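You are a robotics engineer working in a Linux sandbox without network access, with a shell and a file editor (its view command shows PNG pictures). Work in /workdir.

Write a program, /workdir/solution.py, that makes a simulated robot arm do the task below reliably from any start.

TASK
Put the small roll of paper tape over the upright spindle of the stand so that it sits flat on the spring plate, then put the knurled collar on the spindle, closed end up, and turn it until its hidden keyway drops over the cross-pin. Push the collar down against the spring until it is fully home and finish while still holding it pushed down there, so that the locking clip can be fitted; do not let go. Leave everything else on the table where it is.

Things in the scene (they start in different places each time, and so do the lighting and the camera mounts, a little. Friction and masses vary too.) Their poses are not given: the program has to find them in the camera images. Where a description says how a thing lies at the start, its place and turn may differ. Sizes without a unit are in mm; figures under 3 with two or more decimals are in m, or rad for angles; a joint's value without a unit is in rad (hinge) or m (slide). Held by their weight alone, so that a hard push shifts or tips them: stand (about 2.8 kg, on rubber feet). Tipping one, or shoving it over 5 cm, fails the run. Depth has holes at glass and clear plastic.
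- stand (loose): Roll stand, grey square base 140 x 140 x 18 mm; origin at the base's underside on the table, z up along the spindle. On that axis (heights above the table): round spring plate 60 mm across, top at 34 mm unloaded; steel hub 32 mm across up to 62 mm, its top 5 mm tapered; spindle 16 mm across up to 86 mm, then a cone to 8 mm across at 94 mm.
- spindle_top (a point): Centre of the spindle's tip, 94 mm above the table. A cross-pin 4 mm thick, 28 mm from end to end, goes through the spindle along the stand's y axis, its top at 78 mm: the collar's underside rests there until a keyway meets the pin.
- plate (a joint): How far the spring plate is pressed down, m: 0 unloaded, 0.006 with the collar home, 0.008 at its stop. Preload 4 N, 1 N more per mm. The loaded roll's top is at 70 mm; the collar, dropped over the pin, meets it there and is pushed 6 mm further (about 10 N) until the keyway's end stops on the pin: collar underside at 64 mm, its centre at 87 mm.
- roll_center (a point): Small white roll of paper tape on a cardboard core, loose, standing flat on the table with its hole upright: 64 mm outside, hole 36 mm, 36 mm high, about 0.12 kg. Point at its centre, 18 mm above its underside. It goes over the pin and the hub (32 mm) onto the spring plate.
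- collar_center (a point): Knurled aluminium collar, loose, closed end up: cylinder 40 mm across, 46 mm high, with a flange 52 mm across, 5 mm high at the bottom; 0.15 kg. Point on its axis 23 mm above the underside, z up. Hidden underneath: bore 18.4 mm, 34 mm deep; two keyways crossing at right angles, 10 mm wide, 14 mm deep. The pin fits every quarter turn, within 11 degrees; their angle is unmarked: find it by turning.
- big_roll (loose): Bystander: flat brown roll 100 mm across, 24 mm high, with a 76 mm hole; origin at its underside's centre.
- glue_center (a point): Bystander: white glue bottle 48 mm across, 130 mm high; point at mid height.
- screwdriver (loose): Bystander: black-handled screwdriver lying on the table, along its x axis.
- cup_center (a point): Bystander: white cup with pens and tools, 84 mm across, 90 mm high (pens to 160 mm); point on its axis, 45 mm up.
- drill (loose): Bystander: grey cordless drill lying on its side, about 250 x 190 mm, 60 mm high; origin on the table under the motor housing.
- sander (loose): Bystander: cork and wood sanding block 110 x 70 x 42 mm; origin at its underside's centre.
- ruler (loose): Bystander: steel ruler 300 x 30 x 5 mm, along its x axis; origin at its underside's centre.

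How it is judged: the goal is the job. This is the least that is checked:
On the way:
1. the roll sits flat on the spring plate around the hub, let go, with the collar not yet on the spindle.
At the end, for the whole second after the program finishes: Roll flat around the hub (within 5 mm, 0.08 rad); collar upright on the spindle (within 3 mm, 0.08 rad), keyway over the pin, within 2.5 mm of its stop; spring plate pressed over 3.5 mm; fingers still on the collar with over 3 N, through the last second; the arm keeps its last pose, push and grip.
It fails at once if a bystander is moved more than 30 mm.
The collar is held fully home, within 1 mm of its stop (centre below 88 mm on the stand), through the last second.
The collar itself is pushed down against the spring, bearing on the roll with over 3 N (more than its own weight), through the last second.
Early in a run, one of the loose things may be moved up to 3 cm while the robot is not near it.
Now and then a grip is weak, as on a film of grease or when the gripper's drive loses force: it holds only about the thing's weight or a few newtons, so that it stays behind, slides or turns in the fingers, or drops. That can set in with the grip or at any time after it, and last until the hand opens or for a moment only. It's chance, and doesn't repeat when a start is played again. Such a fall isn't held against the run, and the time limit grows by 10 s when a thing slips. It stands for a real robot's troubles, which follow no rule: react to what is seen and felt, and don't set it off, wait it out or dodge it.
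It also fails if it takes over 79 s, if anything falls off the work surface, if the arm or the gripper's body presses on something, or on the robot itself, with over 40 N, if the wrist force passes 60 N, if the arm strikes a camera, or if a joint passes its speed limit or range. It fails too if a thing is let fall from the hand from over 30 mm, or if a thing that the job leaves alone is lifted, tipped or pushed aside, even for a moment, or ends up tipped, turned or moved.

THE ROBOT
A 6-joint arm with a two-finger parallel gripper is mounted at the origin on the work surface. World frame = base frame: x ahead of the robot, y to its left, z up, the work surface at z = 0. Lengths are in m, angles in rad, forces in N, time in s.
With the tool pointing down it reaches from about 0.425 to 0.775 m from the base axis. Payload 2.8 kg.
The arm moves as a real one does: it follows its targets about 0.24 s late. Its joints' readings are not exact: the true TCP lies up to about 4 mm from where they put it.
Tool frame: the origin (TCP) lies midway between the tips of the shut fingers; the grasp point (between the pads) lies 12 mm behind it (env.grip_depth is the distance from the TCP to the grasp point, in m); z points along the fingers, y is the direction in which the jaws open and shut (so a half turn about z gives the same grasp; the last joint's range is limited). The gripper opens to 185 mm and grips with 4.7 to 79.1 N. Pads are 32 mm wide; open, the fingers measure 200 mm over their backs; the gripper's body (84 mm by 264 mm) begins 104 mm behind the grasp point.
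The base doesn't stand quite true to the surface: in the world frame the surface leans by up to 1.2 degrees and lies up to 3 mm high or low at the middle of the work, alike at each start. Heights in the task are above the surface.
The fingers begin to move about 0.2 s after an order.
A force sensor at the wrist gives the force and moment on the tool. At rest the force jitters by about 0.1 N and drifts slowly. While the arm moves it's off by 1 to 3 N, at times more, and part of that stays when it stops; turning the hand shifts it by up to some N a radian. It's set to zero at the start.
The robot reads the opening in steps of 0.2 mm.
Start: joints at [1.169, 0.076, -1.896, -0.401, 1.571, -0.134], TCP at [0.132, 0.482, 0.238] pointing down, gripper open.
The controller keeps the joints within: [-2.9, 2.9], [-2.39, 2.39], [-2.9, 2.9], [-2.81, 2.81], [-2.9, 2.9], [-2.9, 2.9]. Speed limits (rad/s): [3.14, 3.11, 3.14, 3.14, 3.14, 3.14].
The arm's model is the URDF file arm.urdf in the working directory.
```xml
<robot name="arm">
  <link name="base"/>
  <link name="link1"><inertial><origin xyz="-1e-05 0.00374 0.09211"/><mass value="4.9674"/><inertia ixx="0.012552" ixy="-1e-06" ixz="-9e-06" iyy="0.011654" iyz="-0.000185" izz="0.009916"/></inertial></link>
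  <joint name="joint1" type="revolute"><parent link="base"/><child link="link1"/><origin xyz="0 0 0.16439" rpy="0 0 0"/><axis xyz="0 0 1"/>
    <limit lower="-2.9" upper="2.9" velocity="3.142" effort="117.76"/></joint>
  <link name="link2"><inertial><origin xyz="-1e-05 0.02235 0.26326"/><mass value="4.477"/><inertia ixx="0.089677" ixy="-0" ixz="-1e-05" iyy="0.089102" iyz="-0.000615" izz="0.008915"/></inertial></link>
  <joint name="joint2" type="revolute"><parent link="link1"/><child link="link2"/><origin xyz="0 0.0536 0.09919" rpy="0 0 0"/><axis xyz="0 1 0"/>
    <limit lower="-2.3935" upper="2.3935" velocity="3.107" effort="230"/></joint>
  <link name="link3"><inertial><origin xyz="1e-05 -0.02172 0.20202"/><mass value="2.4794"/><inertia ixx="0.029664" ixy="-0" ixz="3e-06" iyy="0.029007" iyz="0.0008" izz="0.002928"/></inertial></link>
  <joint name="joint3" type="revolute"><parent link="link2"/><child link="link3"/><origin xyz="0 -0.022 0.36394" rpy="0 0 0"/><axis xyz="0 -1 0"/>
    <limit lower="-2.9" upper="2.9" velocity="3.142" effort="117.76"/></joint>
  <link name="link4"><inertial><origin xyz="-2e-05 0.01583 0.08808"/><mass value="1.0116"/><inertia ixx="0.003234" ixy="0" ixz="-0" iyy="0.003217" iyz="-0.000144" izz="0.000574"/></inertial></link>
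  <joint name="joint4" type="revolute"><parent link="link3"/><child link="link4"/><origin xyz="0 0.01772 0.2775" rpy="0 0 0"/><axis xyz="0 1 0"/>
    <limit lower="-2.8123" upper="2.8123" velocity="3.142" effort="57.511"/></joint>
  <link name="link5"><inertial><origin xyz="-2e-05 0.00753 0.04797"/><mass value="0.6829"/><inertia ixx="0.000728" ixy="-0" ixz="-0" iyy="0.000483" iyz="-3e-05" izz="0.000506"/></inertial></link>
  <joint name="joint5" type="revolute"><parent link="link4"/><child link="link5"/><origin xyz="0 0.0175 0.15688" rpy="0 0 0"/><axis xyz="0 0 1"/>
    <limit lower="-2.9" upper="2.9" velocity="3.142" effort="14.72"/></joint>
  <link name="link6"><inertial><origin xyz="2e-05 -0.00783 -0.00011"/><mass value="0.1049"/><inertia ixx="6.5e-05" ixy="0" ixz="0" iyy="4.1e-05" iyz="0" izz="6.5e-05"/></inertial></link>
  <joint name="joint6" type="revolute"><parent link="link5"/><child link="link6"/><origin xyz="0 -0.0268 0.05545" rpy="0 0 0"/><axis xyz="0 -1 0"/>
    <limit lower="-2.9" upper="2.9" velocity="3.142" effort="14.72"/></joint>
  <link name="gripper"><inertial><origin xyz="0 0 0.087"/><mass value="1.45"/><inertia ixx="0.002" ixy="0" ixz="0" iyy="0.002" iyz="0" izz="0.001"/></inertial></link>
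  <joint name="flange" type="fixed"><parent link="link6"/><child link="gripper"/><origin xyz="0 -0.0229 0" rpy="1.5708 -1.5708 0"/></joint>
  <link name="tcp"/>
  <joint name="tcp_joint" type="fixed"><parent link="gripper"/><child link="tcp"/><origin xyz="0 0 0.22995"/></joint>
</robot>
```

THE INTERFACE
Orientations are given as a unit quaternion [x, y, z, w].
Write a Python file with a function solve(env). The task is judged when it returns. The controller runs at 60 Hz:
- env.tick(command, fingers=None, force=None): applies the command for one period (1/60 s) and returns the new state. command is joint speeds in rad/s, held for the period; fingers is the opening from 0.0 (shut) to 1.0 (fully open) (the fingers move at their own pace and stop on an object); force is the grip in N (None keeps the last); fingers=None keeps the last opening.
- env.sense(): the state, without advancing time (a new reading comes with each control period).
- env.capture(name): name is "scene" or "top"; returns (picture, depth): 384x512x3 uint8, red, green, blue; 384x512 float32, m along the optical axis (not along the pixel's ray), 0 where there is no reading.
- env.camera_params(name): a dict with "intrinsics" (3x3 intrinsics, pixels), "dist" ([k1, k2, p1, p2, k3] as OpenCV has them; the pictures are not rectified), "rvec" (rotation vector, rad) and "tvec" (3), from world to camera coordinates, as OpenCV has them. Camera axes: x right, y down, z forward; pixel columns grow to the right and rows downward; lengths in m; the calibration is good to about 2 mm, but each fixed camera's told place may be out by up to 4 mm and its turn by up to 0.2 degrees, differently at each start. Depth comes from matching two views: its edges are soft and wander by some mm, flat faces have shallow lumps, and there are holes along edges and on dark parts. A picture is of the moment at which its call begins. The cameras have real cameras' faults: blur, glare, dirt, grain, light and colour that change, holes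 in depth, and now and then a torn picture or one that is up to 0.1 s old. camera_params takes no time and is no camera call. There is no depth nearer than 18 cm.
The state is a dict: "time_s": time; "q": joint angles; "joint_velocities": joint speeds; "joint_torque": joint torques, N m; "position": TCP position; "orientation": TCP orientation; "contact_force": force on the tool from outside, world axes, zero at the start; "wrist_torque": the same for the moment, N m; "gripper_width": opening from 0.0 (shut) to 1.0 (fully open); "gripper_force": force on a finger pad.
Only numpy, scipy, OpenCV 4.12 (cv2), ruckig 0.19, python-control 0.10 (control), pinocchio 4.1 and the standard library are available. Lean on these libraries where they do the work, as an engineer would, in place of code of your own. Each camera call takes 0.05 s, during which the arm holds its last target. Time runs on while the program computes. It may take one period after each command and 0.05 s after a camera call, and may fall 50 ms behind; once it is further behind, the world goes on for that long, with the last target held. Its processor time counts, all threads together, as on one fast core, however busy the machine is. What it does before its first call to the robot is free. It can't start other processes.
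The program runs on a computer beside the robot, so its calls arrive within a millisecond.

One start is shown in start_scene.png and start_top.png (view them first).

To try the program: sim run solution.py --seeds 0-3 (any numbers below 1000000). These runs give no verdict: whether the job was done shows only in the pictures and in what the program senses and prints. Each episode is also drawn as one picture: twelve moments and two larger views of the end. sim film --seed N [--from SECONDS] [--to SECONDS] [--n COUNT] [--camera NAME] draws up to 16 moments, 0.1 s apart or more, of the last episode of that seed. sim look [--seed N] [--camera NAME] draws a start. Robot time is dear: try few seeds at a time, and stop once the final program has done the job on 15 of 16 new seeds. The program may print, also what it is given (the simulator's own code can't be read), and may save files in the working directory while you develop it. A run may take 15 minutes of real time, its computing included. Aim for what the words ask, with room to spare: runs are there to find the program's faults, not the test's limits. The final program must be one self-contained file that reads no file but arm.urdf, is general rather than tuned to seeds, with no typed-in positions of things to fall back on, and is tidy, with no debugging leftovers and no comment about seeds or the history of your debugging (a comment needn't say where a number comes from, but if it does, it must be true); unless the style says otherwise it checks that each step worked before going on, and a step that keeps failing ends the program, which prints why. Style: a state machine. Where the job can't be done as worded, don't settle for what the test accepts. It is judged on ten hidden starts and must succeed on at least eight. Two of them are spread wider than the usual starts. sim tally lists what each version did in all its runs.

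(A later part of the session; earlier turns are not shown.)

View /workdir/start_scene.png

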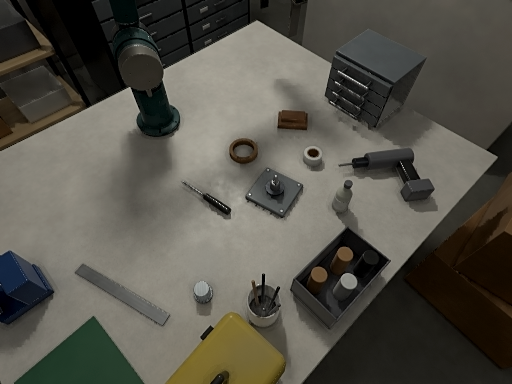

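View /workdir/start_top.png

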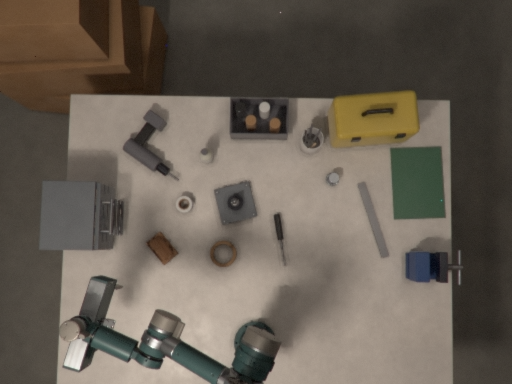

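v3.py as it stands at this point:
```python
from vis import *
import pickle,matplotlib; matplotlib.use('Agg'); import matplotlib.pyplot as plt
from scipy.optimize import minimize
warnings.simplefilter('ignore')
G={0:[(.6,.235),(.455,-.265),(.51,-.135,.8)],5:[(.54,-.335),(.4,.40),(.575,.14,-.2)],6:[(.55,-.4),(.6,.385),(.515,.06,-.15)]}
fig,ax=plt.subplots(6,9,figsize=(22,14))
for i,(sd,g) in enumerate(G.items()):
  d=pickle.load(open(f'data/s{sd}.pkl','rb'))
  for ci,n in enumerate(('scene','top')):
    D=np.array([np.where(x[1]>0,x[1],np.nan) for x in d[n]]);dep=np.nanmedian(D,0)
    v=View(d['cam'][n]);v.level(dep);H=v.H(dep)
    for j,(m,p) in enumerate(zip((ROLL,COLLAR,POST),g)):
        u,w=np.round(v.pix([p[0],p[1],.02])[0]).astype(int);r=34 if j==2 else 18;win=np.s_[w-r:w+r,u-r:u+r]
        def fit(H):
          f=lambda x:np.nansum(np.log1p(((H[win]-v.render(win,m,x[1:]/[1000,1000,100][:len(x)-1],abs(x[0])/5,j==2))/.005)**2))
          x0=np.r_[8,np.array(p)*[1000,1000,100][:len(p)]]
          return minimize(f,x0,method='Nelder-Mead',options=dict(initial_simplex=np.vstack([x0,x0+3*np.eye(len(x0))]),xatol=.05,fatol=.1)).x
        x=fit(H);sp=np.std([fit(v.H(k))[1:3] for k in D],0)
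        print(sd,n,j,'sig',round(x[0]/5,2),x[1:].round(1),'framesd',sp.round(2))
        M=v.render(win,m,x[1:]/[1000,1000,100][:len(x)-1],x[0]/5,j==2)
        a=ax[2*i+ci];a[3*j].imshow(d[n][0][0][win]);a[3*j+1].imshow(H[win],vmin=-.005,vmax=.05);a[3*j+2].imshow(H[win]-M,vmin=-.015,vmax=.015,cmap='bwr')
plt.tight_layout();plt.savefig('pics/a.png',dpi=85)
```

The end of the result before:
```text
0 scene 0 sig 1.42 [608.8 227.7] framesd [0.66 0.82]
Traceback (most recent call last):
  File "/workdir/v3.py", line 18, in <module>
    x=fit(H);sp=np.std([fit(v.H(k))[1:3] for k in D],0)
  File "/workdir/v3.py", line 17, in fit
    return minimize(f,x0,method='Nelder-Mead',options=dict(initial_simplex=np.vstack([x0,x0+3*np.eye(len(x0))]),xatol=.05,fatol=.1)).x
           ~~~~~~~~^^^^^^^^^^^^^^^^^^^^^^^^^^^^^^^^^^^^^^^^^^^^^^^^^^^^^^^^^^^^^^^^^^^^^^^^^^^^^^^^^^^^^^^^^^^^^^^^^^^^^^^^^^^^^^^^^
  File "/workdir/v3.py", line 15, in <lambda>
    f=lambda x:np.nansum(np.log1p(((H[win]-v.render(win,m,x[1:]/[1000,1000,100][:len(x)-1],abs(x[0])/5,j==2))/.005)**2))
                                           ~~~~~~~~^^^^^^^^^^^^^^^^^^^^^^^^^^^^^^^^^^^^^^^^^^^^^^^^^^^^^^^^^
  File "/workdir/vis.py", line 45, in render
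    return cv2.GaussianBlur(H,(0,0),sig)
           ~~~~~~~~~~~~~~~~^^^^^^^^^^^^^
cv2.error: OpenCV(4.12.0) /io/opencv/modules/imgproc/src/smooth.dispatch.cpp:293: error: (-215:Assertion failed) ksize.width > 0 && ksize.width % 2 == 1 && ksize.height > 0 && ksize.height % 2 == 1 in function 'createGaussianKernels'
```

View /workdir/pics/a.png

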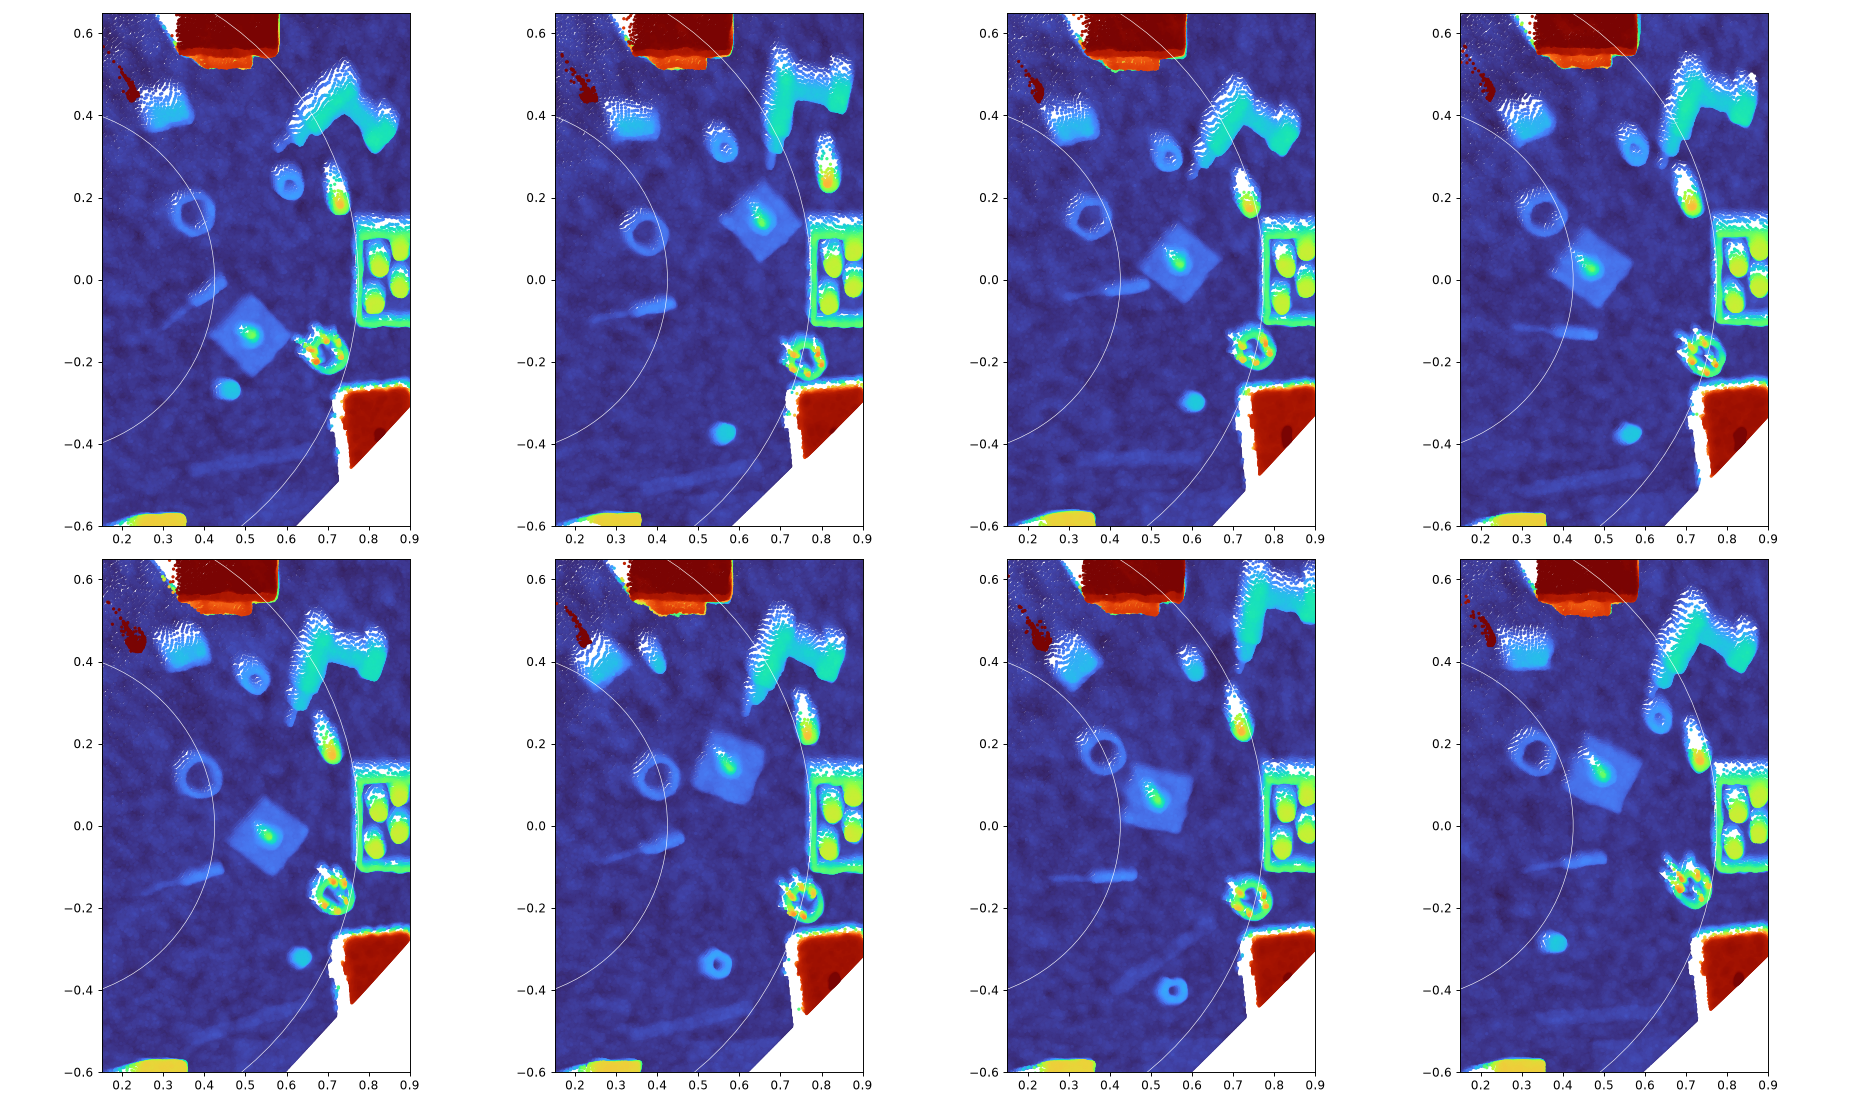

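```bash
cd /workdir; sed -i 's|abs(x\[0\])/5|max(x[0],2)/5|; s|,x\[0\]/5,j==2)$|,max(x[0],2)/5,j==2)|' v3.py; python v3.py
```

View /workdir/pics/a.png

```text
0 scene 0 sig 1.42 [608.8 227.7] framesd [0.66 0.82]
0 scene 1 sig 1.21 [ 464.2 -268.9] framesd [0.65 0.64]
0 scene 2 sig 1.35 [ 516.4 -136.2   80. ] framesd [0.09 0.48]
0 top 0 sig 2.19 [616.5 231.7] framesd [0.98 1.93]
0 top 1 sig 2.12 [ 471.  -263.3] framesd [3.61 2.76]
0 top 2 sig 2.42 [ 523.7 -135.6   75.3] framesd [1.19 2.08]
5 scene 0 sig 1.55 [ 548.6 -337.8] framesd [0.75 0.28]
5 scene 1 sig 1.32 [402.9 396. ] framesd [1.24 0.81]
5 scene 2 sig 1.39 [576.9 139.3 -37.6] framesd [0.53 0.67]
5 top 0 sig 2.02 [ 547.5 -342.6] framesd [2.19 0.79]
5 top 1 sig 2.98 [403.  400.1] framesd [1.66 2.99]
5 top 2 sig 2.1 [573.2 144.5 -43.8] framesd [2.36 1.51]
6 scene 0 sig 1.46 [ 556.7 -401.3] framesd [0.51 0.44]
6 scene 1 sig 1.27 [607.6 376.4] framesd [0.98 0.59]
6 scene 2 sig 1.42 [516.1  63.5 -21.1] framesd [0.8  0.39]
6 top 0 sig 2.12 [ 552.6 -403.7] framesd [1.68 2.46]
6 top 1 sig 1.85 [606.4 370.8] framesd [2.23 1.28]
6 top 2 sig 3.06 [508.5  54.2 -11.9] framesd [4.43 3.45]
```

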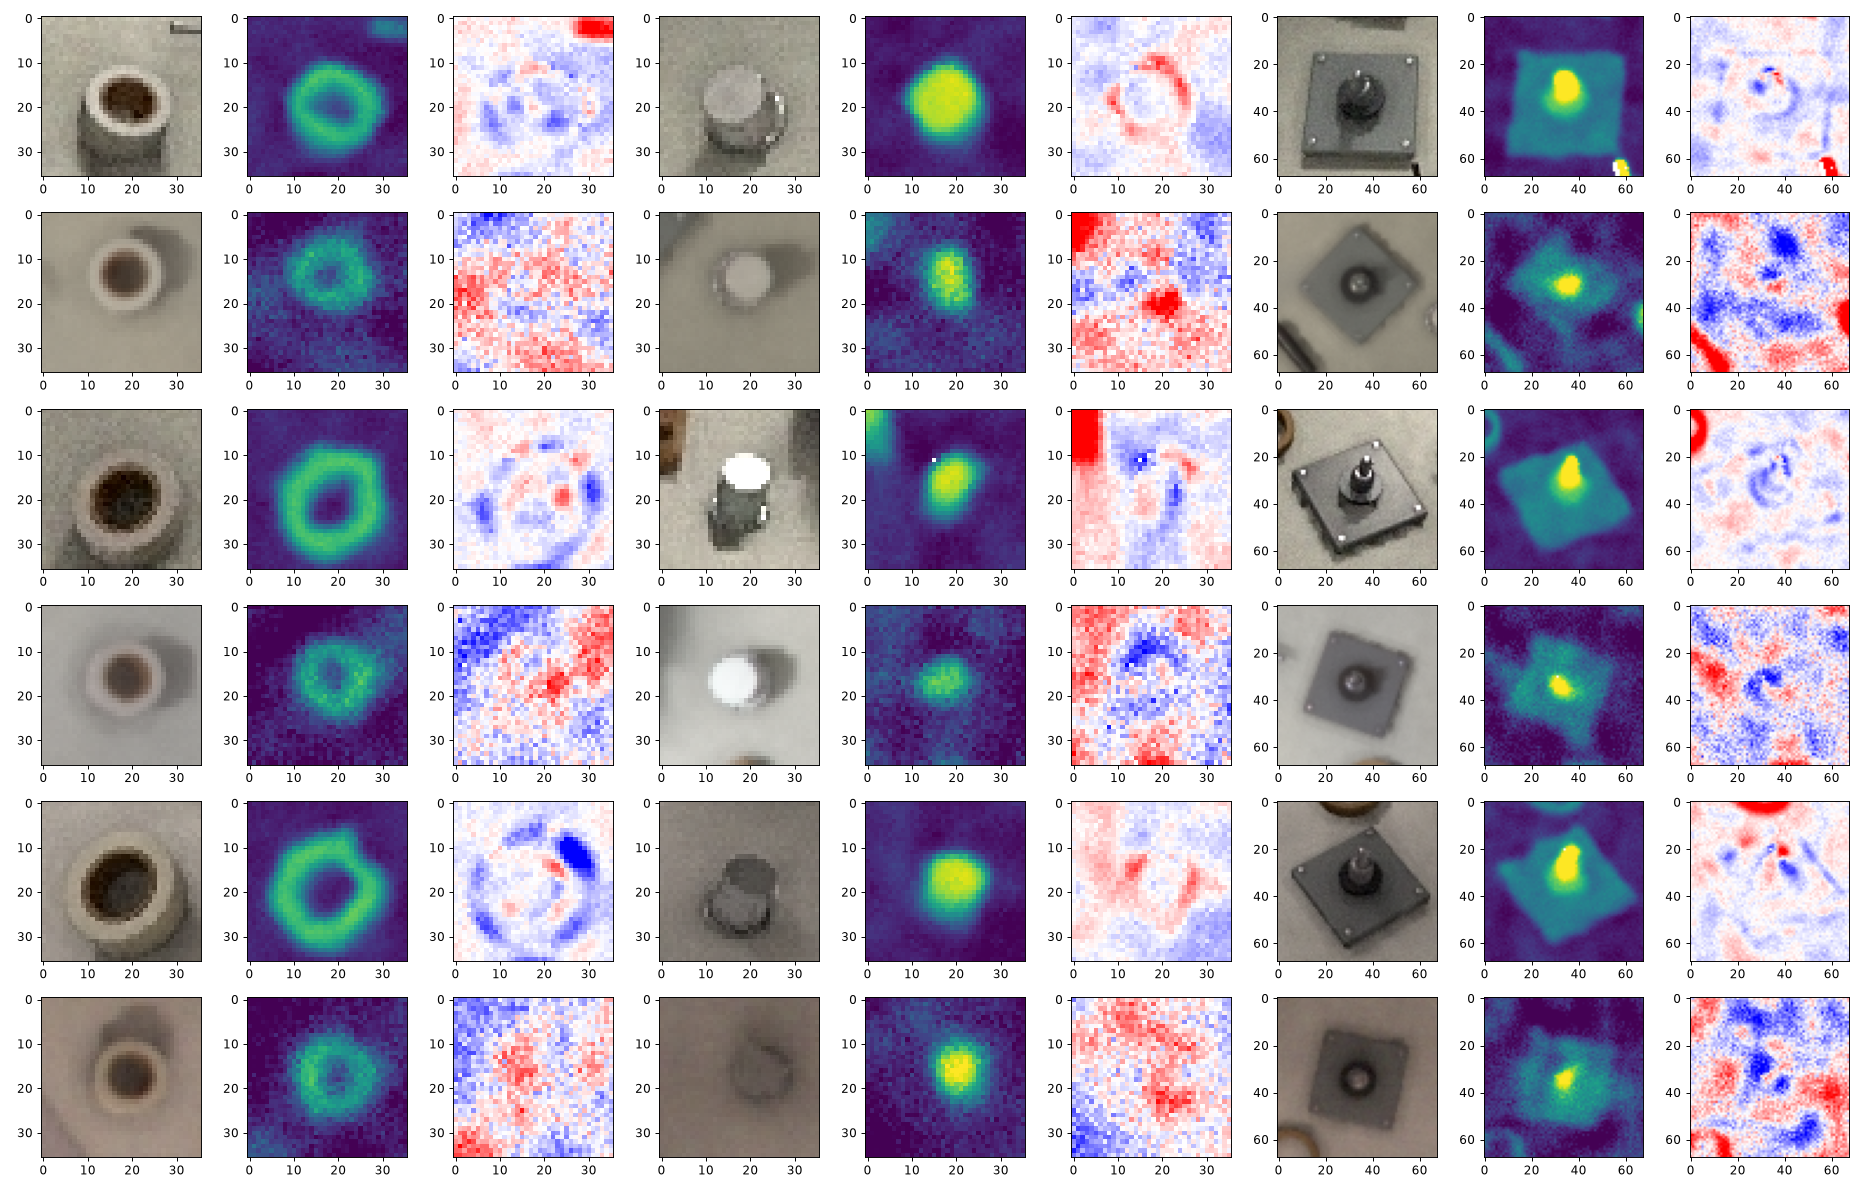

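```bash
cd /workdir; cat > base.py <<'E'
import warnings
from dataclasses import dataclass

import cv2
import numpy as np
import pinocchio as pin
import ruckig
from scipy.optimize import least_squares
from scipy.spatial.transform import Rotation

DT = 1 / 60
MAX_OPENING = 0.185

@dataclass(frozen=True)
class Shape:
    tubes: tuple
    radius: float
    base: tuple = ()

ROLL = Shape(((0.032, 0.018, 0.036),), 0.032)
COLLAR = Shape(((0.026, 0, 0.005), (0.020, 0, 0.046)), 0.026)
STAND = Shape(((0.030, 0, 0.034), (0.016, 0, 0.060), (0.008, 0, 0.090)), 0.099, (0.070, 0.018))

class Camera:
    BLUR = 1.4
    def __init__(self, env, name):
        self.env, self.name = env, name
        self.params = env.camera_params(name)
        p = self.params
        rows, cols = np.mgrid[:384, :512].astype(np.float32)
        flat = cv2.undistortPoints(np.dstack([cols, rows]).reshape(-1, 1, 2), p["intrinsics"], p["dist"])
        turn = cv2.Rodrigues(p["rvec"])[0]
        self.world_rays = np.dstack([flat.reshape(384, 512, 2), np.ones((384, 512))]) @ turn
        self.world_eye = -turn.T @ np.ravel(p["tvec"])

    def depth(self, frames):
        stack = np.sort([self.env.capture(self.name)[1] for _ in range(frames)], axis=0)
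        count = (stack > 0).sum(0)
        low = np.take_along_axis(stack, (frames - 1 - count // 2)[None], 0)[0]
        high = np.take_along_axis(stack, (frames - 1 - np.maximum(count - 1, 0) // 2)[None], 0)[0]
        return np.where(count > 0, (low + high) / 2, np.nan)

    def level(self, depth):
        pts = (self.world_eye + self.world_rays * depth[..., None])[::2, ::2].reshape(-1, 3)
        reach = np.hypot(pts[:, 0], pts[:, 1])
        pts = pts[(pts[:, 0] > 0.15) & (reach < 0.85) & (np.abs(pts[:, 2]) < 0.035)]
        design = np.c_[pts[:, :2], np.ones(len(pts))]
        keep = np.ones(len(pts), bool)
        for tolerance in (0.015, 0.010, 0.007, 0.005, 0.005):
            plane = np.linalg.lstsq(design[keep], pts[keep, 2], rcond=None)[0]
            keep = np.abs(pts[:, 2] - design @ plane) < tolerance
        turn = Rotation.align_vectors([[-plane[0], -plane[1], 1]], [[0, 0, 1]])[0].as_matrix()
        self.table = pin.SE3(turn, np.array([0, 0, plane[2]]))
        self.eye = self.table.actInv(self.world_eye)
        self.rays = (self.world_rays @ turn).astype(np.float32)
        self.slope = self.rays[..., :2] / self.rays[..., 2:]
        self.ground = (self.eye[:2] - self.slope * self.eye[2]).astype(np.float32)

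    def heights(self, depth):
        return (self.eye[2] + self.rays[..., 2] * depth).astype(np.float32)

    def pixels(self, points):
        p = self.params
        world = np.atleast_2d(points) @ self.table.rotation.T + self.table.translation
        return cv2.projectPoints(world, p["rvec"], p["tvec"], p["intrinsics"], p["dist"])[0].reshape(-1, 2)

    def window(self, shape, xy):
        top = max(tube[2] for tube in shape.tubes)
        r = shape.radius
        corners = [[xy[0] + dx, xy[1] + dy, 0] for dx in (-r, r) for dy in (-r, r)]
        r = shape.tubes[-1][0]
        corners += [[xy[0] + dx, xy[1] + dy, top] for dx in (-r, r) for dy in (-r, r)]
        px = self.pixels(corners)
        u0, v0 = np.maximum(px.min(0) - 5, 0).astype(int)
        u1, v1 = np.clip(px.max(0) + 6, 0, (512, 384)).astype(int)
        return np.s_[v0:v1, u0:u1]

    def render(self, shape, pose, window, fine=2):
        ground = cv2.resize(self.ground[window], None, fx=fine, fy=fine) - np.float32(pose[:2])
        slope = cv2.resize(self.slope[window], None, fx=fine, fy=fine)
        (gx, gy), (sx, sy) = cv2.split(ground), cv2.split(slope)
        a = sx * sx + sy * sy + 1e-9
        nearest = -(gx * sx + gy * sy) / a
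        miss = (gx + nearest * sx) ** 2 + (gy + nearest * sy) ** 2
        image = np.zeros_like(a)
        for outer, inner, top in shape.tubes:
            half = np.sqrt(np.maximum(outer ** 2 - miss, 0) / a)
            hit = np.where((half > 0) & (nearest - half < top), np.minimum(nearest + half, top), 0)
            if inner:
                half = np.sqrt(np.maximum(inner ** 2 - miss, 0) / a)
                hit = np.where(np.abs(top - nearest) < half, nearest - half, hit)
            image = np.maximum(image, hit)
        if shape.base:
            half_side, top = shape.base
            low, high = np.float32(0), np.float32(top)
            for angle in (pose[2], pose[2] + np.pi / 2):
                c, s = np.float32(np.cos(angle)), np.float32(np.sin(angle))
                start, rate = gx * c + gy * s, sx * c + sy * s + 1e-9
                ends = (-half_side - start) / rate, (half_side - start) / rate
                low, high = np.maximum(low, np.minimum(*ends)), np.minimum(high, np.maximum(*ends))
            image = np.maximum(image, np.where(high >= low, high, 0))
        image = cv2.resize(image, None, fx=1 / fine, fy=1 / fine, interpolation=cv2.INTER_AREA)
        return cv2.GaussianBlur(image, (0, 0), self.BLUR)

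    def fit(self, heights, shape, guess):
        window = self.window(shape, guess)
        seen = heights[window]
        use = cv2.dilate(np.uint8(self.render(shape, guess, window) > 0.002), np.ones((5, 5))) > 0
        valid = use & np.isfinite(seen)
        if valid.sum() < 0.5 * use.sum():
            return guess, np.inf
        n = 3 if shape.base else 2
        steps = np.diag([0.0015, 0.0015, 0.03])[:n]
        def residual(pose):
            return (self.render(shape, pose, window) - seen)[valid] / 0.005
        def jacobian(pose):
            return np.transpose([(residual(pose + d) - residual(pose - d)) / (2 * d.sum()) for d in steps])
        pose = np.array(guess, float)
        for _ in range(8):
            r, jac = residual(pose), jacobian(pose)
            w = 1 / np.sqrt(1 + r * r)
            step = np.linalg.lstsq(jac * w[:, None], r * w, rcond=None)[0]
            pose[:n] -= step
            if np.abs(step[:2]).max() < 1e-4:
                break
        return pose, float(np.mean(np.log1p(residual(pose) ** 2)))

    def find(self, heights, shape, centres, tries=4):
        ceiling = max(tube[2] for tube in shape.tubes) + 0.015
        hole = np.isnan(heights)
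        filled = np.clip(np.nan_to_num(heights), -0.01, ceiling)
        weight = cv2.blur(np.float32(~hole), (5, 5))
        filled = np.where(hole, cv2.blur(filled, (5, 5)) / np.maximum(weight, 0.01), filled)
        found = []
        for xy in centres:
            window = self.window(shape, xy)
            rows, cols = window
            if min(rows.stop - rows.start, cols.stop - cols.start) < 12:
                continue
            u, v = self.pixels([[*xy, 0.02]])[0]
            reach = int(0.07 * self.params["intrinsics"][0, 0] / np.linalg.norm(self.eye - [*xy, 0]))
            v0, u0 = max(rows.start - reach, 0), max(cols.start - reach, 0)
            area = filled[v0:rows.stop + reach, u0:cols.stop + reach]
            for yaw in np.arange(0, 1.5, np.pi / 8) if shape.base else [0]:
                template = self.render(shape, [*xy, yaw], window, fine=1)
                mask = cv2.dilate(np.float32(template > 0.002), np.ones((3, 3)))
                cost = cv2.matchTemplate(area, template, cv2.TM_SQDIFF, mask=mask) / mask.sum()
                best, _, (du, dv), _ = cv2.minMaxLoc(cost)
                at = np.clip(round(v + v0 + dv - rows.start), 0, 383), np.clip(round(u + u0 + du - cols.start), 0, 511)
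                found.append((best, np.r_[self.ground[at] + 0.02 * self.slope[at], yaw]))
        fits = []
        for _, guess in sorted(found, key=lambda f: f[0]):
            if len(fits) < tries and all(np.linalg.norm(guess[:2] - f[0][:2]) > 0.03 for f in fits):
                fits.append(self.fit(heights, shape, guess))
        return sorted(fits, key=lambda f: f[1])

GRID = [(x, y) for x in np.arange(0.15, 0.9, 0.09) for y in np.arange(-0.72, 0.73, 0.09) if 0.33 < np.hypot(x, y) < 0.84]
E
cat > v4.py <<'E'
from base import *
import pickle,time,glob,sys
class Env:
    def __init__(s,d): s.d=d;s.i=0
    def camera_params(s,n): return s.d['cam'][n]
    def capture(s,n): s.i+=1; return s.d[n][s.i%len(s.d[n])]
if __name__=='__main__':
 for sd in range(8):
    c=Camera(Env(pickle.load(open(f'data/s{sd}.pkl','rb'))),'scene');t=time.process_time();d=c.depth(5);c.level(d);H=c.heights(d);print(sd,round(time.process_time()-t,3))
    for sh in(ROLL,COLLAR,STAND):
        t=time.process_time();f=c.find(H,sh,GRID);print('  ',round(time.process_time()-t,2),[(p.round(3).tolist(),round(e,2)) for p,e in f])
E
OMP_NUM_THREADS=1 python v4.py
```

```text
0 0.022
   0.12 [([0.609, 0.228, 0.0], 0.24), ([0.334, 0.413, 0.0], 1.01), ([0.524, -0.19, 0.0], 1.3), ([0.567, -0.139, 0.0], 1.33)]
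   0.11 [([0.464, -0.269, 0.0], 0.28), ([0.635, 0.353, 0.0], 1.08), ([0.344, 0.413, 0.0], 1.09), ([0.324, -0.673, 0.0], 1.54)]
   0.82 [([0.516, -0.136, 0.797], 0.21), ([0.515, -0.135, 0.752], 0.21), ([0.31, 0.4, 0.496], 1.22), ([0.478, -0.265, 0.37], 1.89)]
1 0.02
   0.12 [([0.563, 0.32, 0.0], 0.2), ([0.327, -0.698, 0.0], 0.4), ([0.657, 0.088, 0.0], 1.21), ([0.331, 0.375, 0.0], 1.24)]
   0.11 [([0.567, -0.374, 0.0], 0.28), ([0.384, 0.367, 0.0], 0.99), ([0.557, 0.311, 0.0], 1.1), ([0.172, -0.613, 0.0], 1.36)]
   0.8 [([0.309, -0.69, 0.151], 1.11), ([0.347, 0.366, -0.074], 1.17), ([0.333, 0.377, 0.695], 1.22), ([0.132, -0.625, 1.323], 1.45)]
2 0.02
   0.12 [([0.542, 0.298, 0.0], 0.38), ([0.338, 0.375, 0.0], 1.07), ([0.583, -0.012, 0.0], 1.28), ([0.222, -0.66, 0.0], 4.29)]
   0.11 [([0.608, -0.299, 0.0], 0.14), ([0.635, 0.296, 0.0], 0.95), ([0.346, 0.373, 0.0], 1.24), ([0.33, -0.676, 0.0], 1.59)]
   0.81 [([0.571, 0.039, 0.905], 0.25), ([0.573, 0.035, -0.268], 0.48), ([0.32, 0.369, 0.314], 1.18), ([0.302, 0.373, 0.365], 1.23)]
3 0.021
   0.12 [([0.576, 0.317, 0.0], 0.38), ([0.527, 0.026, 0.0], 1.13), ([0.482, -0.027, 0.0], 1.15), ([0.231, -0.666, 0.0], 4.16)]
   0.11 [([0.566, -0.376, 0.0], 0.29), ([0.356, 0.382, 0.0], 0.9), ([0.664, 0.326, 0.0], 0.92), ([0.327, -0.673, 0.0], 1.93)]
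   0.82 [([0.471, 0.026, 0.943], 0.13), ([0.473, 0.023, -0.184], 0.41), ([0.317, 0.362, 0.419], 1.22), ([0.58, 0.312, 0.416], 1.62)]
4 0.021
   0.13 [([0.523, 0.357, 0.0], 0.36), ([0.379, 0.425, 0.0], 0.95), ([0.392, -0.723, 0.0], 1.19), ([0.566, -0.079, 0.0], 1.2)]
   0.11 [([0.369, -0.749, 0.0], 0.15), ([0.639, -0.322, 0.0], 0.2), ([0.39, 0.427, 0.0], 0.98), ([0.513, 0.351, 0.0], 1.18)]
   0.83 [([0.558, -0.027, 0.925], 0.18), ([0.347, 0.414, 0.411], 1.26), ([0.223, -0.655, 1.493], 3.05), ([0.281, -0.647, 1.638], 3.88)]
5 0.021
   0.12 [([0.548, -0.338, 0.0], 0.25), ([0.4, 0.403, 0.0], 1.13), ([0.596, 0.088, 0.0], 1.14), ([0.538, 0.109, 0.0], 1.18)]
   0.11 [([0.341, -0.737, 0.0], 0.1), ([0.402, 0.397, 0.0], 0.36), ([0.254, 0.363, 0.0], 1.16), ([0.584, 0.08, 0.0], 1.56)]
   0.82 [([0.577, 0.14, 1.192], 0.2), ([0.272, 0.383, 0.657], 1.15), ([0.242, -0.65, 1.741], 2.85), ([0.282, -0.656, 1.471], 3.82)]
6 0.021
   0.13 [([0.557, -0.401, 0.0], 0.39), ([0.602, 0.383, 0.0], 1.07), ([0.56, 0.081, 0.0], 1.17), ([0.333, 0.402, 0.0], 1.23)]
   0.12 [([0.31, -0.724, 0.0], 0.22), ([0.607, 0.376, 0.0], 0.26), ([0.308, 0.363, 0.0], 1.09), ([0.347, 0.399, 0.0], 1.29)]
   0.85 [([0.516, 0.063, -0.219], 0.23), ([0.331, 0.392, 0.686], 1.31), ([0.234, -0.654, 1.579], 3.14), ([0.278, -0.661, 1.286], 4.03)]
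7 0.021
   0.13 [([0.635, 0.26, 0.0], 0.34), ([0.549, 0.13, 0.0], 1.08), ([0.519, 0.074, 0.0], 1.21), ([0.315, -0.686, 0.0], 1.57)]
   0.12 [([0.326, -0.742, 0.0], 0.1), ([0.387, -0.287, 0.0], 0.2), ([0.647, 0.36, 0.0], 0.94), ([0.347, 0.412, 0.0], 1.06)]
   0.87 [([0.499, 0.123, 1.136], 0.16), ([0.311, 0.407, -0.099], 1.19), ([0.391, -0.288, 1.168], 1.87), ([0.234, -0.646, 1.707], 3.12)]
/workdir/base.py:147: RuntimeWarning: invalid value encountered in divide
  cost = cv2.matchTemplate(area, template, cv2.TM_SQDIFF, mask=mask) / mask.sum()
```

```bash
cd /workdir; python - <<'E'
s=open('base.py').read()
s=s.replace("""        u0, v0 = np.maximum(px.min(0) - 5, 0).astype(int)
        u1, v1 = np.clip(px.max(0) + 6, 0, (512, 384)).astype(int)
        return np.s_[v0:v1, u0:u1]""","""        (u0, v0), (u1, v1) = (px.min(0) - 4).astype(int), (px.max(0) + 6).astype(int)
        return np.s_[v0:v1, u0:u1] if min(u0, v0) >= 0 and u1 <= 512 and v1 <= 384 else None""")
s=s.replace("""        seen = heights[window]
""","""        if window is None:
            return guess, np.inf
        seen = heights[window]
""")
s=s.replace("""            rows, cols = window
            if min(rows.stop - rows.start, cols.stop - cols.start) < 12:
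                continue
""","""            if window is None:
                continue
            rows, cols = window
""")
s=s.replace("""            for yaw in np.arange(0, 1.5, np.pi / 8) if""","""            if area.max() < 0.4 * ceiling:
                continue
            for yaw in np.radians([0, 30, 60]) if""")
s=s.replace("for _ in range(8):\n            r, jac","for _ in range(12):\n            r, jac")
open('base.py','w').write(s)
E
OMP_NUM_THREADS=1 python v4.py
```

```text
0 0.023
   0.12 [([0.609, 0.228, 0.0], 0.24), ([0.334, 0.413, 0.0], 1.01), ([0.523, -0.188, 0.0], 1.21), ([0.565, -0.139, 0.0], 1.29)]
   0.11 [([0.464, -0.269, 0.0], 0.28), ([0.295, 0.387, 0.0], 0.93), ([0.344, 0.413, 0.0], 1.09), ([0.635, 0.354, 0.0], 1.09)]
   0.68 [([0.516, -0.136, 0.809], 0.18), ([0.516, -0.136, 0.807], 0.19), ([0.308, 0.403, 0.597], 1.21), ([0.472, -0.259, 0.09], 1.79)]
1 0.021
   0.11 [([0.563, 0.32, 0.0], 0.2), ([0.657, 0.091, 0.0], 1.12), ([0.701, 0.13, 0.0], 1.2), ([0.331, 0.375, 0.0], 1.24)]
   0.1 [([0.567, -0.374, 0.0], 0.28), ([0.382, 0.367, 0.0], 0.97), ([0.557, 0.311, 0.0], 1.1), ([0.327, 0.368, 0.0], 1.32)]
   0.61 [([0.657, 0.14, 0.719], 0.22), ([0.345, 0.369, -0.102], 1.16), ([0.696, 0.376, 0.236], 1.51), ([0.564, 0.313, -0.05], 1.65)]
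2 0.021
   0.12 [([0.542, 0.298, 0.0], 0.38), ([0.337, 0.375, 0.0], 1.07), ([0.62, 0.04, 0.0], 1.2), ([0.582, -0.01, 0.0], 1.21)]
   0.11 [([0.608, -0.299, 0.0], 0.14), ([0.636, 0.298, 0.0], 0.95), ([0.54, 0.285, 0.0], 1.0), ([0.345, 0.373, 0.0], 1.23)]
   0.65 [([0.569, 0.04, 0.919], 0.19), ([0.57, 0.039, -0.56], 0.22), ([0.571, 0.039, 0.922], 0.26), ([0.319, 0.372, 0.362], 1.2)]
3 0.022
   0.13 [([0.576, 0.317, 0.0], 0.38), ([0.524, 0.027, 0.0], 1.04), ([0.481, -0.024, 0.0], 1.07), ([0.312, 0.369, 0.0], 1.15)]
   0.12 [([0.566, -0.376, 0.0], 0.29), ([0.355, 0.381, 0.0], 0.9), ([0.664, 0.326, 0.0], 0.93), ([0.576, 0.301, 0.0], 1.01)]
   0.61 [([0.471, 0.026, 0.94], 0.11), ([0.471, 0.026, 0.944], 0.13), ([0.471, 0.025, -0.455], 0.23), ([0.316, 0.367, 0.542], 1.21)]
4 0.022
   0.12 [([0.523, 0.357, 0.0], 0.36), ([0.379, 0.425, 0.0], 0.95), ([0.341, 0.415, 0.0], 1.0), ([0.565, -0.077, 0.0], 1.15)]
   0.1 [([0.639, -0.322, 0.0], 0.2), ([0.636, 0.306, 0.0], 0.98), ([0.39, 0.427, 0.0], 0.98), ([0.514, 0.351, 0.0], 1.18)]
   0.62 [([0.558, -0.027, 0.926], 0.18), ([0.558, -0.027, -0.341], 0.3), ([0.347, 0.417, 0.59], 1.24), ([0.523, 0.355, 0.001], 1.56)]
5 0.02
   0.12 [([0.548, -0.338, 0.0], 0.25), ([0.596, 0.09, 0.0], 1.1), ([0.541, 0.111, 0.0], 1.1), ([0.4, 0.403, 0.0], 1.13)]
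   0.11 [([0.402, 0.397, 0.0], 0.36), ([0.254, 0.364, 0.0], 1.16), ([0.635, 0.154, 0.0], 1.29), ([0.583, 0.081, 0.0], 1.54)]
   0.53 [([0.577, 0.14, 1.191], 0.21), ([0.265, 0.387, 0.523], 1.02), ([0.266, 0.385, 0.617], 1.03), ([0.275, 0.386, 0.571], 1.13)]
6 0.02
   0.11 [([0.557, -0.401, 0.0], 0.39), ([0.6, 0.383, 0.0], 1.04), ([0.558, 0.08, 0.0], 1.11), ([0.333, 0.402, 0.0], 1.23)]
   0.11 [([0.607, 0.376, 0.0], 0.26), ([0.308, 0.364, 0.0], 1.08), ([0.347, 0.399, 0.0], 1.29), ([0.571, 0.084, 0.0], 1.48)]
   0.59 [([0.516, 0.063, -0.213], 0.22), ([0.309, 0.384, 0.751], 1.23), ([0.33, 0.394, 0.571], 1.32), ([0.74, 0.47, 0.348], 1.44)]
7 0.021
   0.13 [([0.635, 0.26, 0.0], 0.34), ([0.546, 0.13, 0.0], 0.98), ([0.462, 0.096, 0.0], 0.99), ([0.517, 0.076, 0.0], 1.15)]
   0.11 [([0.387, -0.287, 0.0], 0.2), ([0.648, 0.36, 0.0], 0.93), ([0.346, 0.412, 0.0], 1.06), ([0.632, 0.249, 0.0], 1.09)]
   0.63 [([0.499, 0.123, 1.119], 0.16), ([0.311, 0.409, -0.122], 1.18), ([0.673, 0.4, 0.93], 1.63), ([0.387, -0.285, 1.083], 1.85)]
```

```bash
cd /workdir; cat > exp_tail.py <<'E'

import pickle
class Arm:
    def __init__(s, env, table):
        s.env=env;s.table=table
        s.model=pin.buildModelFromUrdf("arm.urdf");s.data=s.model.createData();s.tcp=s.model.getFrameId("tcp")
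        s.st=env.sense();s.q=np.array(s.st['q']);s.target=s.pose(s.q);s.log=[];s.w=1.;s.f=20.;s.tag=''
    def fk(s,q):
        pin.framesForwardKinematics(s.model,s.data,q);return s.data.oMf[s.tcp]
    def pose(s,q):
        M=s.table.actInv(s.fk(q));return np.r_[M.translation,np.arctan2(M.rotation[1,0],M.rotation[0,0])]
    def ik(s,p,q):
        c,n=np.cos(p[3]),np.sin(p[3]);G=s.table*pin.SE3(np.array([[c,n,0],[n,-c,0],[0,0,-1.]]),np.array(p[:3]))
        for _ in range(3):
            e=pin.log6(s.fk(q).actInv(G)).vector
            q=q+np.linalg.solve(pin.computeFrameJacobian(s.model,s.data,q,s.tcp),e)
        return q
    def step(s,p):
        v=(s.ik(p,s.q)-s.q)/DT;v/=max(1,abs(v).max()/2);s.q=s.q+v*DT;s.target=np.array(p)
        s.st=st=s.env.tick(v,s.w,s.f);s.F=s.table.rotation.T@st['contact_force'];s.p=s.pose(st['q'])
        s.log.append((s.tag,np.r_[st['time_s'],p,s.p,s.F,s.table.rotation.T@st['wrist_torque'],st['gripper_width']*185,st['gripper_force'],s.w*185,s.q,st['q']]))
    def wait(s,t):
        for _ in range(int(t*60)):s.step(s.target)
    def move(s,g,v=.4,a=1.):
        i=ruckig.InputParameter(4);i.current_position=list(s.target);i.target_position=list(g);i.max_velocity=[v]*3+[1.8];i.max_acceleration=[a]*3+[5];i.max_jerk=[a*8]*3+[40];i.synchronization=ruckig.Synchronization.Phase
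        t=ruckig.Trajectory(4);ruckig.Ruckig(4).calculate(i,t)
        for k in np.arange(DT,t.duration+DT,DT):s.step(t.at_time(min(k,t.duration))[0])
def solve(env):
    c=Camera(env,'scene');d=c.depth(5);c.level(d);H=c.heights(d)
    st=c.find(H,STAND,GRID)[0][0];ro=c.find(H,ROLL,GRID)[0][0];print(st,env.sense()['time_s'])
    a=Arm(env,c.table);print(a.target)
    try:
        a.tag='go';a.w=.06/.185;a.move([*st[:2],.2,0]);a.wait(1);a.move([*st[:2],.048,0],.2);a.wait(1)
        for yaw in(0,np.pi/2):
            a.tag='turn';a.move([*st[:2],.048,yaw]);a.wait(.7)
            a.tag='pinch';a.f=4.7;a.w=0;a.wait(2);a.w=.06/.185;a.wait(1)
        a.tag='z';a.w=.046/.185;a.wait(.5);F0=a.F[2]
        while a.F[2]-F0<18 and a.target[2]>.015:a.step(a.target-[0,0,.008*DT,0])
        a.wait(1.2);a.move([*st[:2],.048,np.pi/2],.1);a.wait(1)
        a.tag='y';F0=a.F.copy()
        for k in range(300):
            a.step(a.target+[.006*DT,0,0,0])
            if abs(a.F[0]-F0[0])>6:break
        a.wait(1);a.move([*st[:2],.048,np.pi/2],.1);a.wait(.5)
        a.tag='step';a.move([*st[:2],.15,np.pi/2],.2);a.wait(1);a.step(a.target+[0,0,.002,0]);a.wait(1);a.step(a.target+[.002,0,0,0]);a.wait(1)
        a.step(a.target+[0,0,0,.02]);a.wait(1)
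        im=[env.capture(n) for n in('scene','top')]
    finally: pickle.dump((a.log,im),open('data/exp.pkl','wb'))
E
cat base.py exp_tail.py > exp.py; sim run exp.py --seeds 3
cat > pl.py <<'E'
import pickle,sys,numpy as np,matplotlib; matplotlib.use('Agg'); import matplotlib.pyplot as plt
log=pickle.load(open(sys.argv[1],'rb'))[0];L=np.array([l[1] for l in log]);T=[l[0] for l in log]
t0,t1=(float(sys.argv[2]),float(sys.argv[3])) if len(sys.argv)>2 else (0,999)
m=(L[:,0]>=t0)&(L[:,0]<=t1);L=L[m];T=[x for x,k in zip(T,m) if k];t=L[:,0]
fig,ax=plt.subplots(6,1,figsize=(20,15),sharex=True)
ax[0].plot(t,L[:,3]*1e3,t,L[:,7]*1e3);ax[0].set_ylabel('z')
ax[1].plot(t,(L[:,5:8]-L[:,1:4])*1e3);ax[1].set_ylim(-5,5);ax[1].set_ylabel('err')
ax[2].plot(t,L[:,9:12]);ax[2].set_ylabel('F');ax[3].plot(t,L[:,12:15]);ax[3].set_ylabel('M');ax[4].plot(t,L[:,15:18]);ax[4].set_ylim(0,100);ax[5].plot(t,L[:,4],t,L[:,8])
for i in range(len(T)):
    if i==0 or T[i]!=T[i-1]:
        ax[0].text(t[i],ax[0].get_ylim()[1],T[i],rotation=30)
        for a in ax:a.axvline(t[i],c='k',lw=.5)
for a in ax:a.grid()
plt.tight_layout();plt.savefig('pics/a.png',dpi=85)
E
python pl.py data/exp.pkl
```

View /workdir/pics/a.png

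```text
seed 3: ran (30.18 s, 0.75 s of it while the program computed)
  peaks (forces smoothed over 0.04 s; joint_speed as a share of its limit): {'wrist_N': 31.26, 'joint_speed': 0.56}
  printed:
    [0.47137095 0.02527515 0.9347557 ] 1.0
    [0.13673983 0.47936983 0.25483919 1.30294709]
seed 3 drawn, picture: /workdir/pics/film_9_3.png
1 run
```

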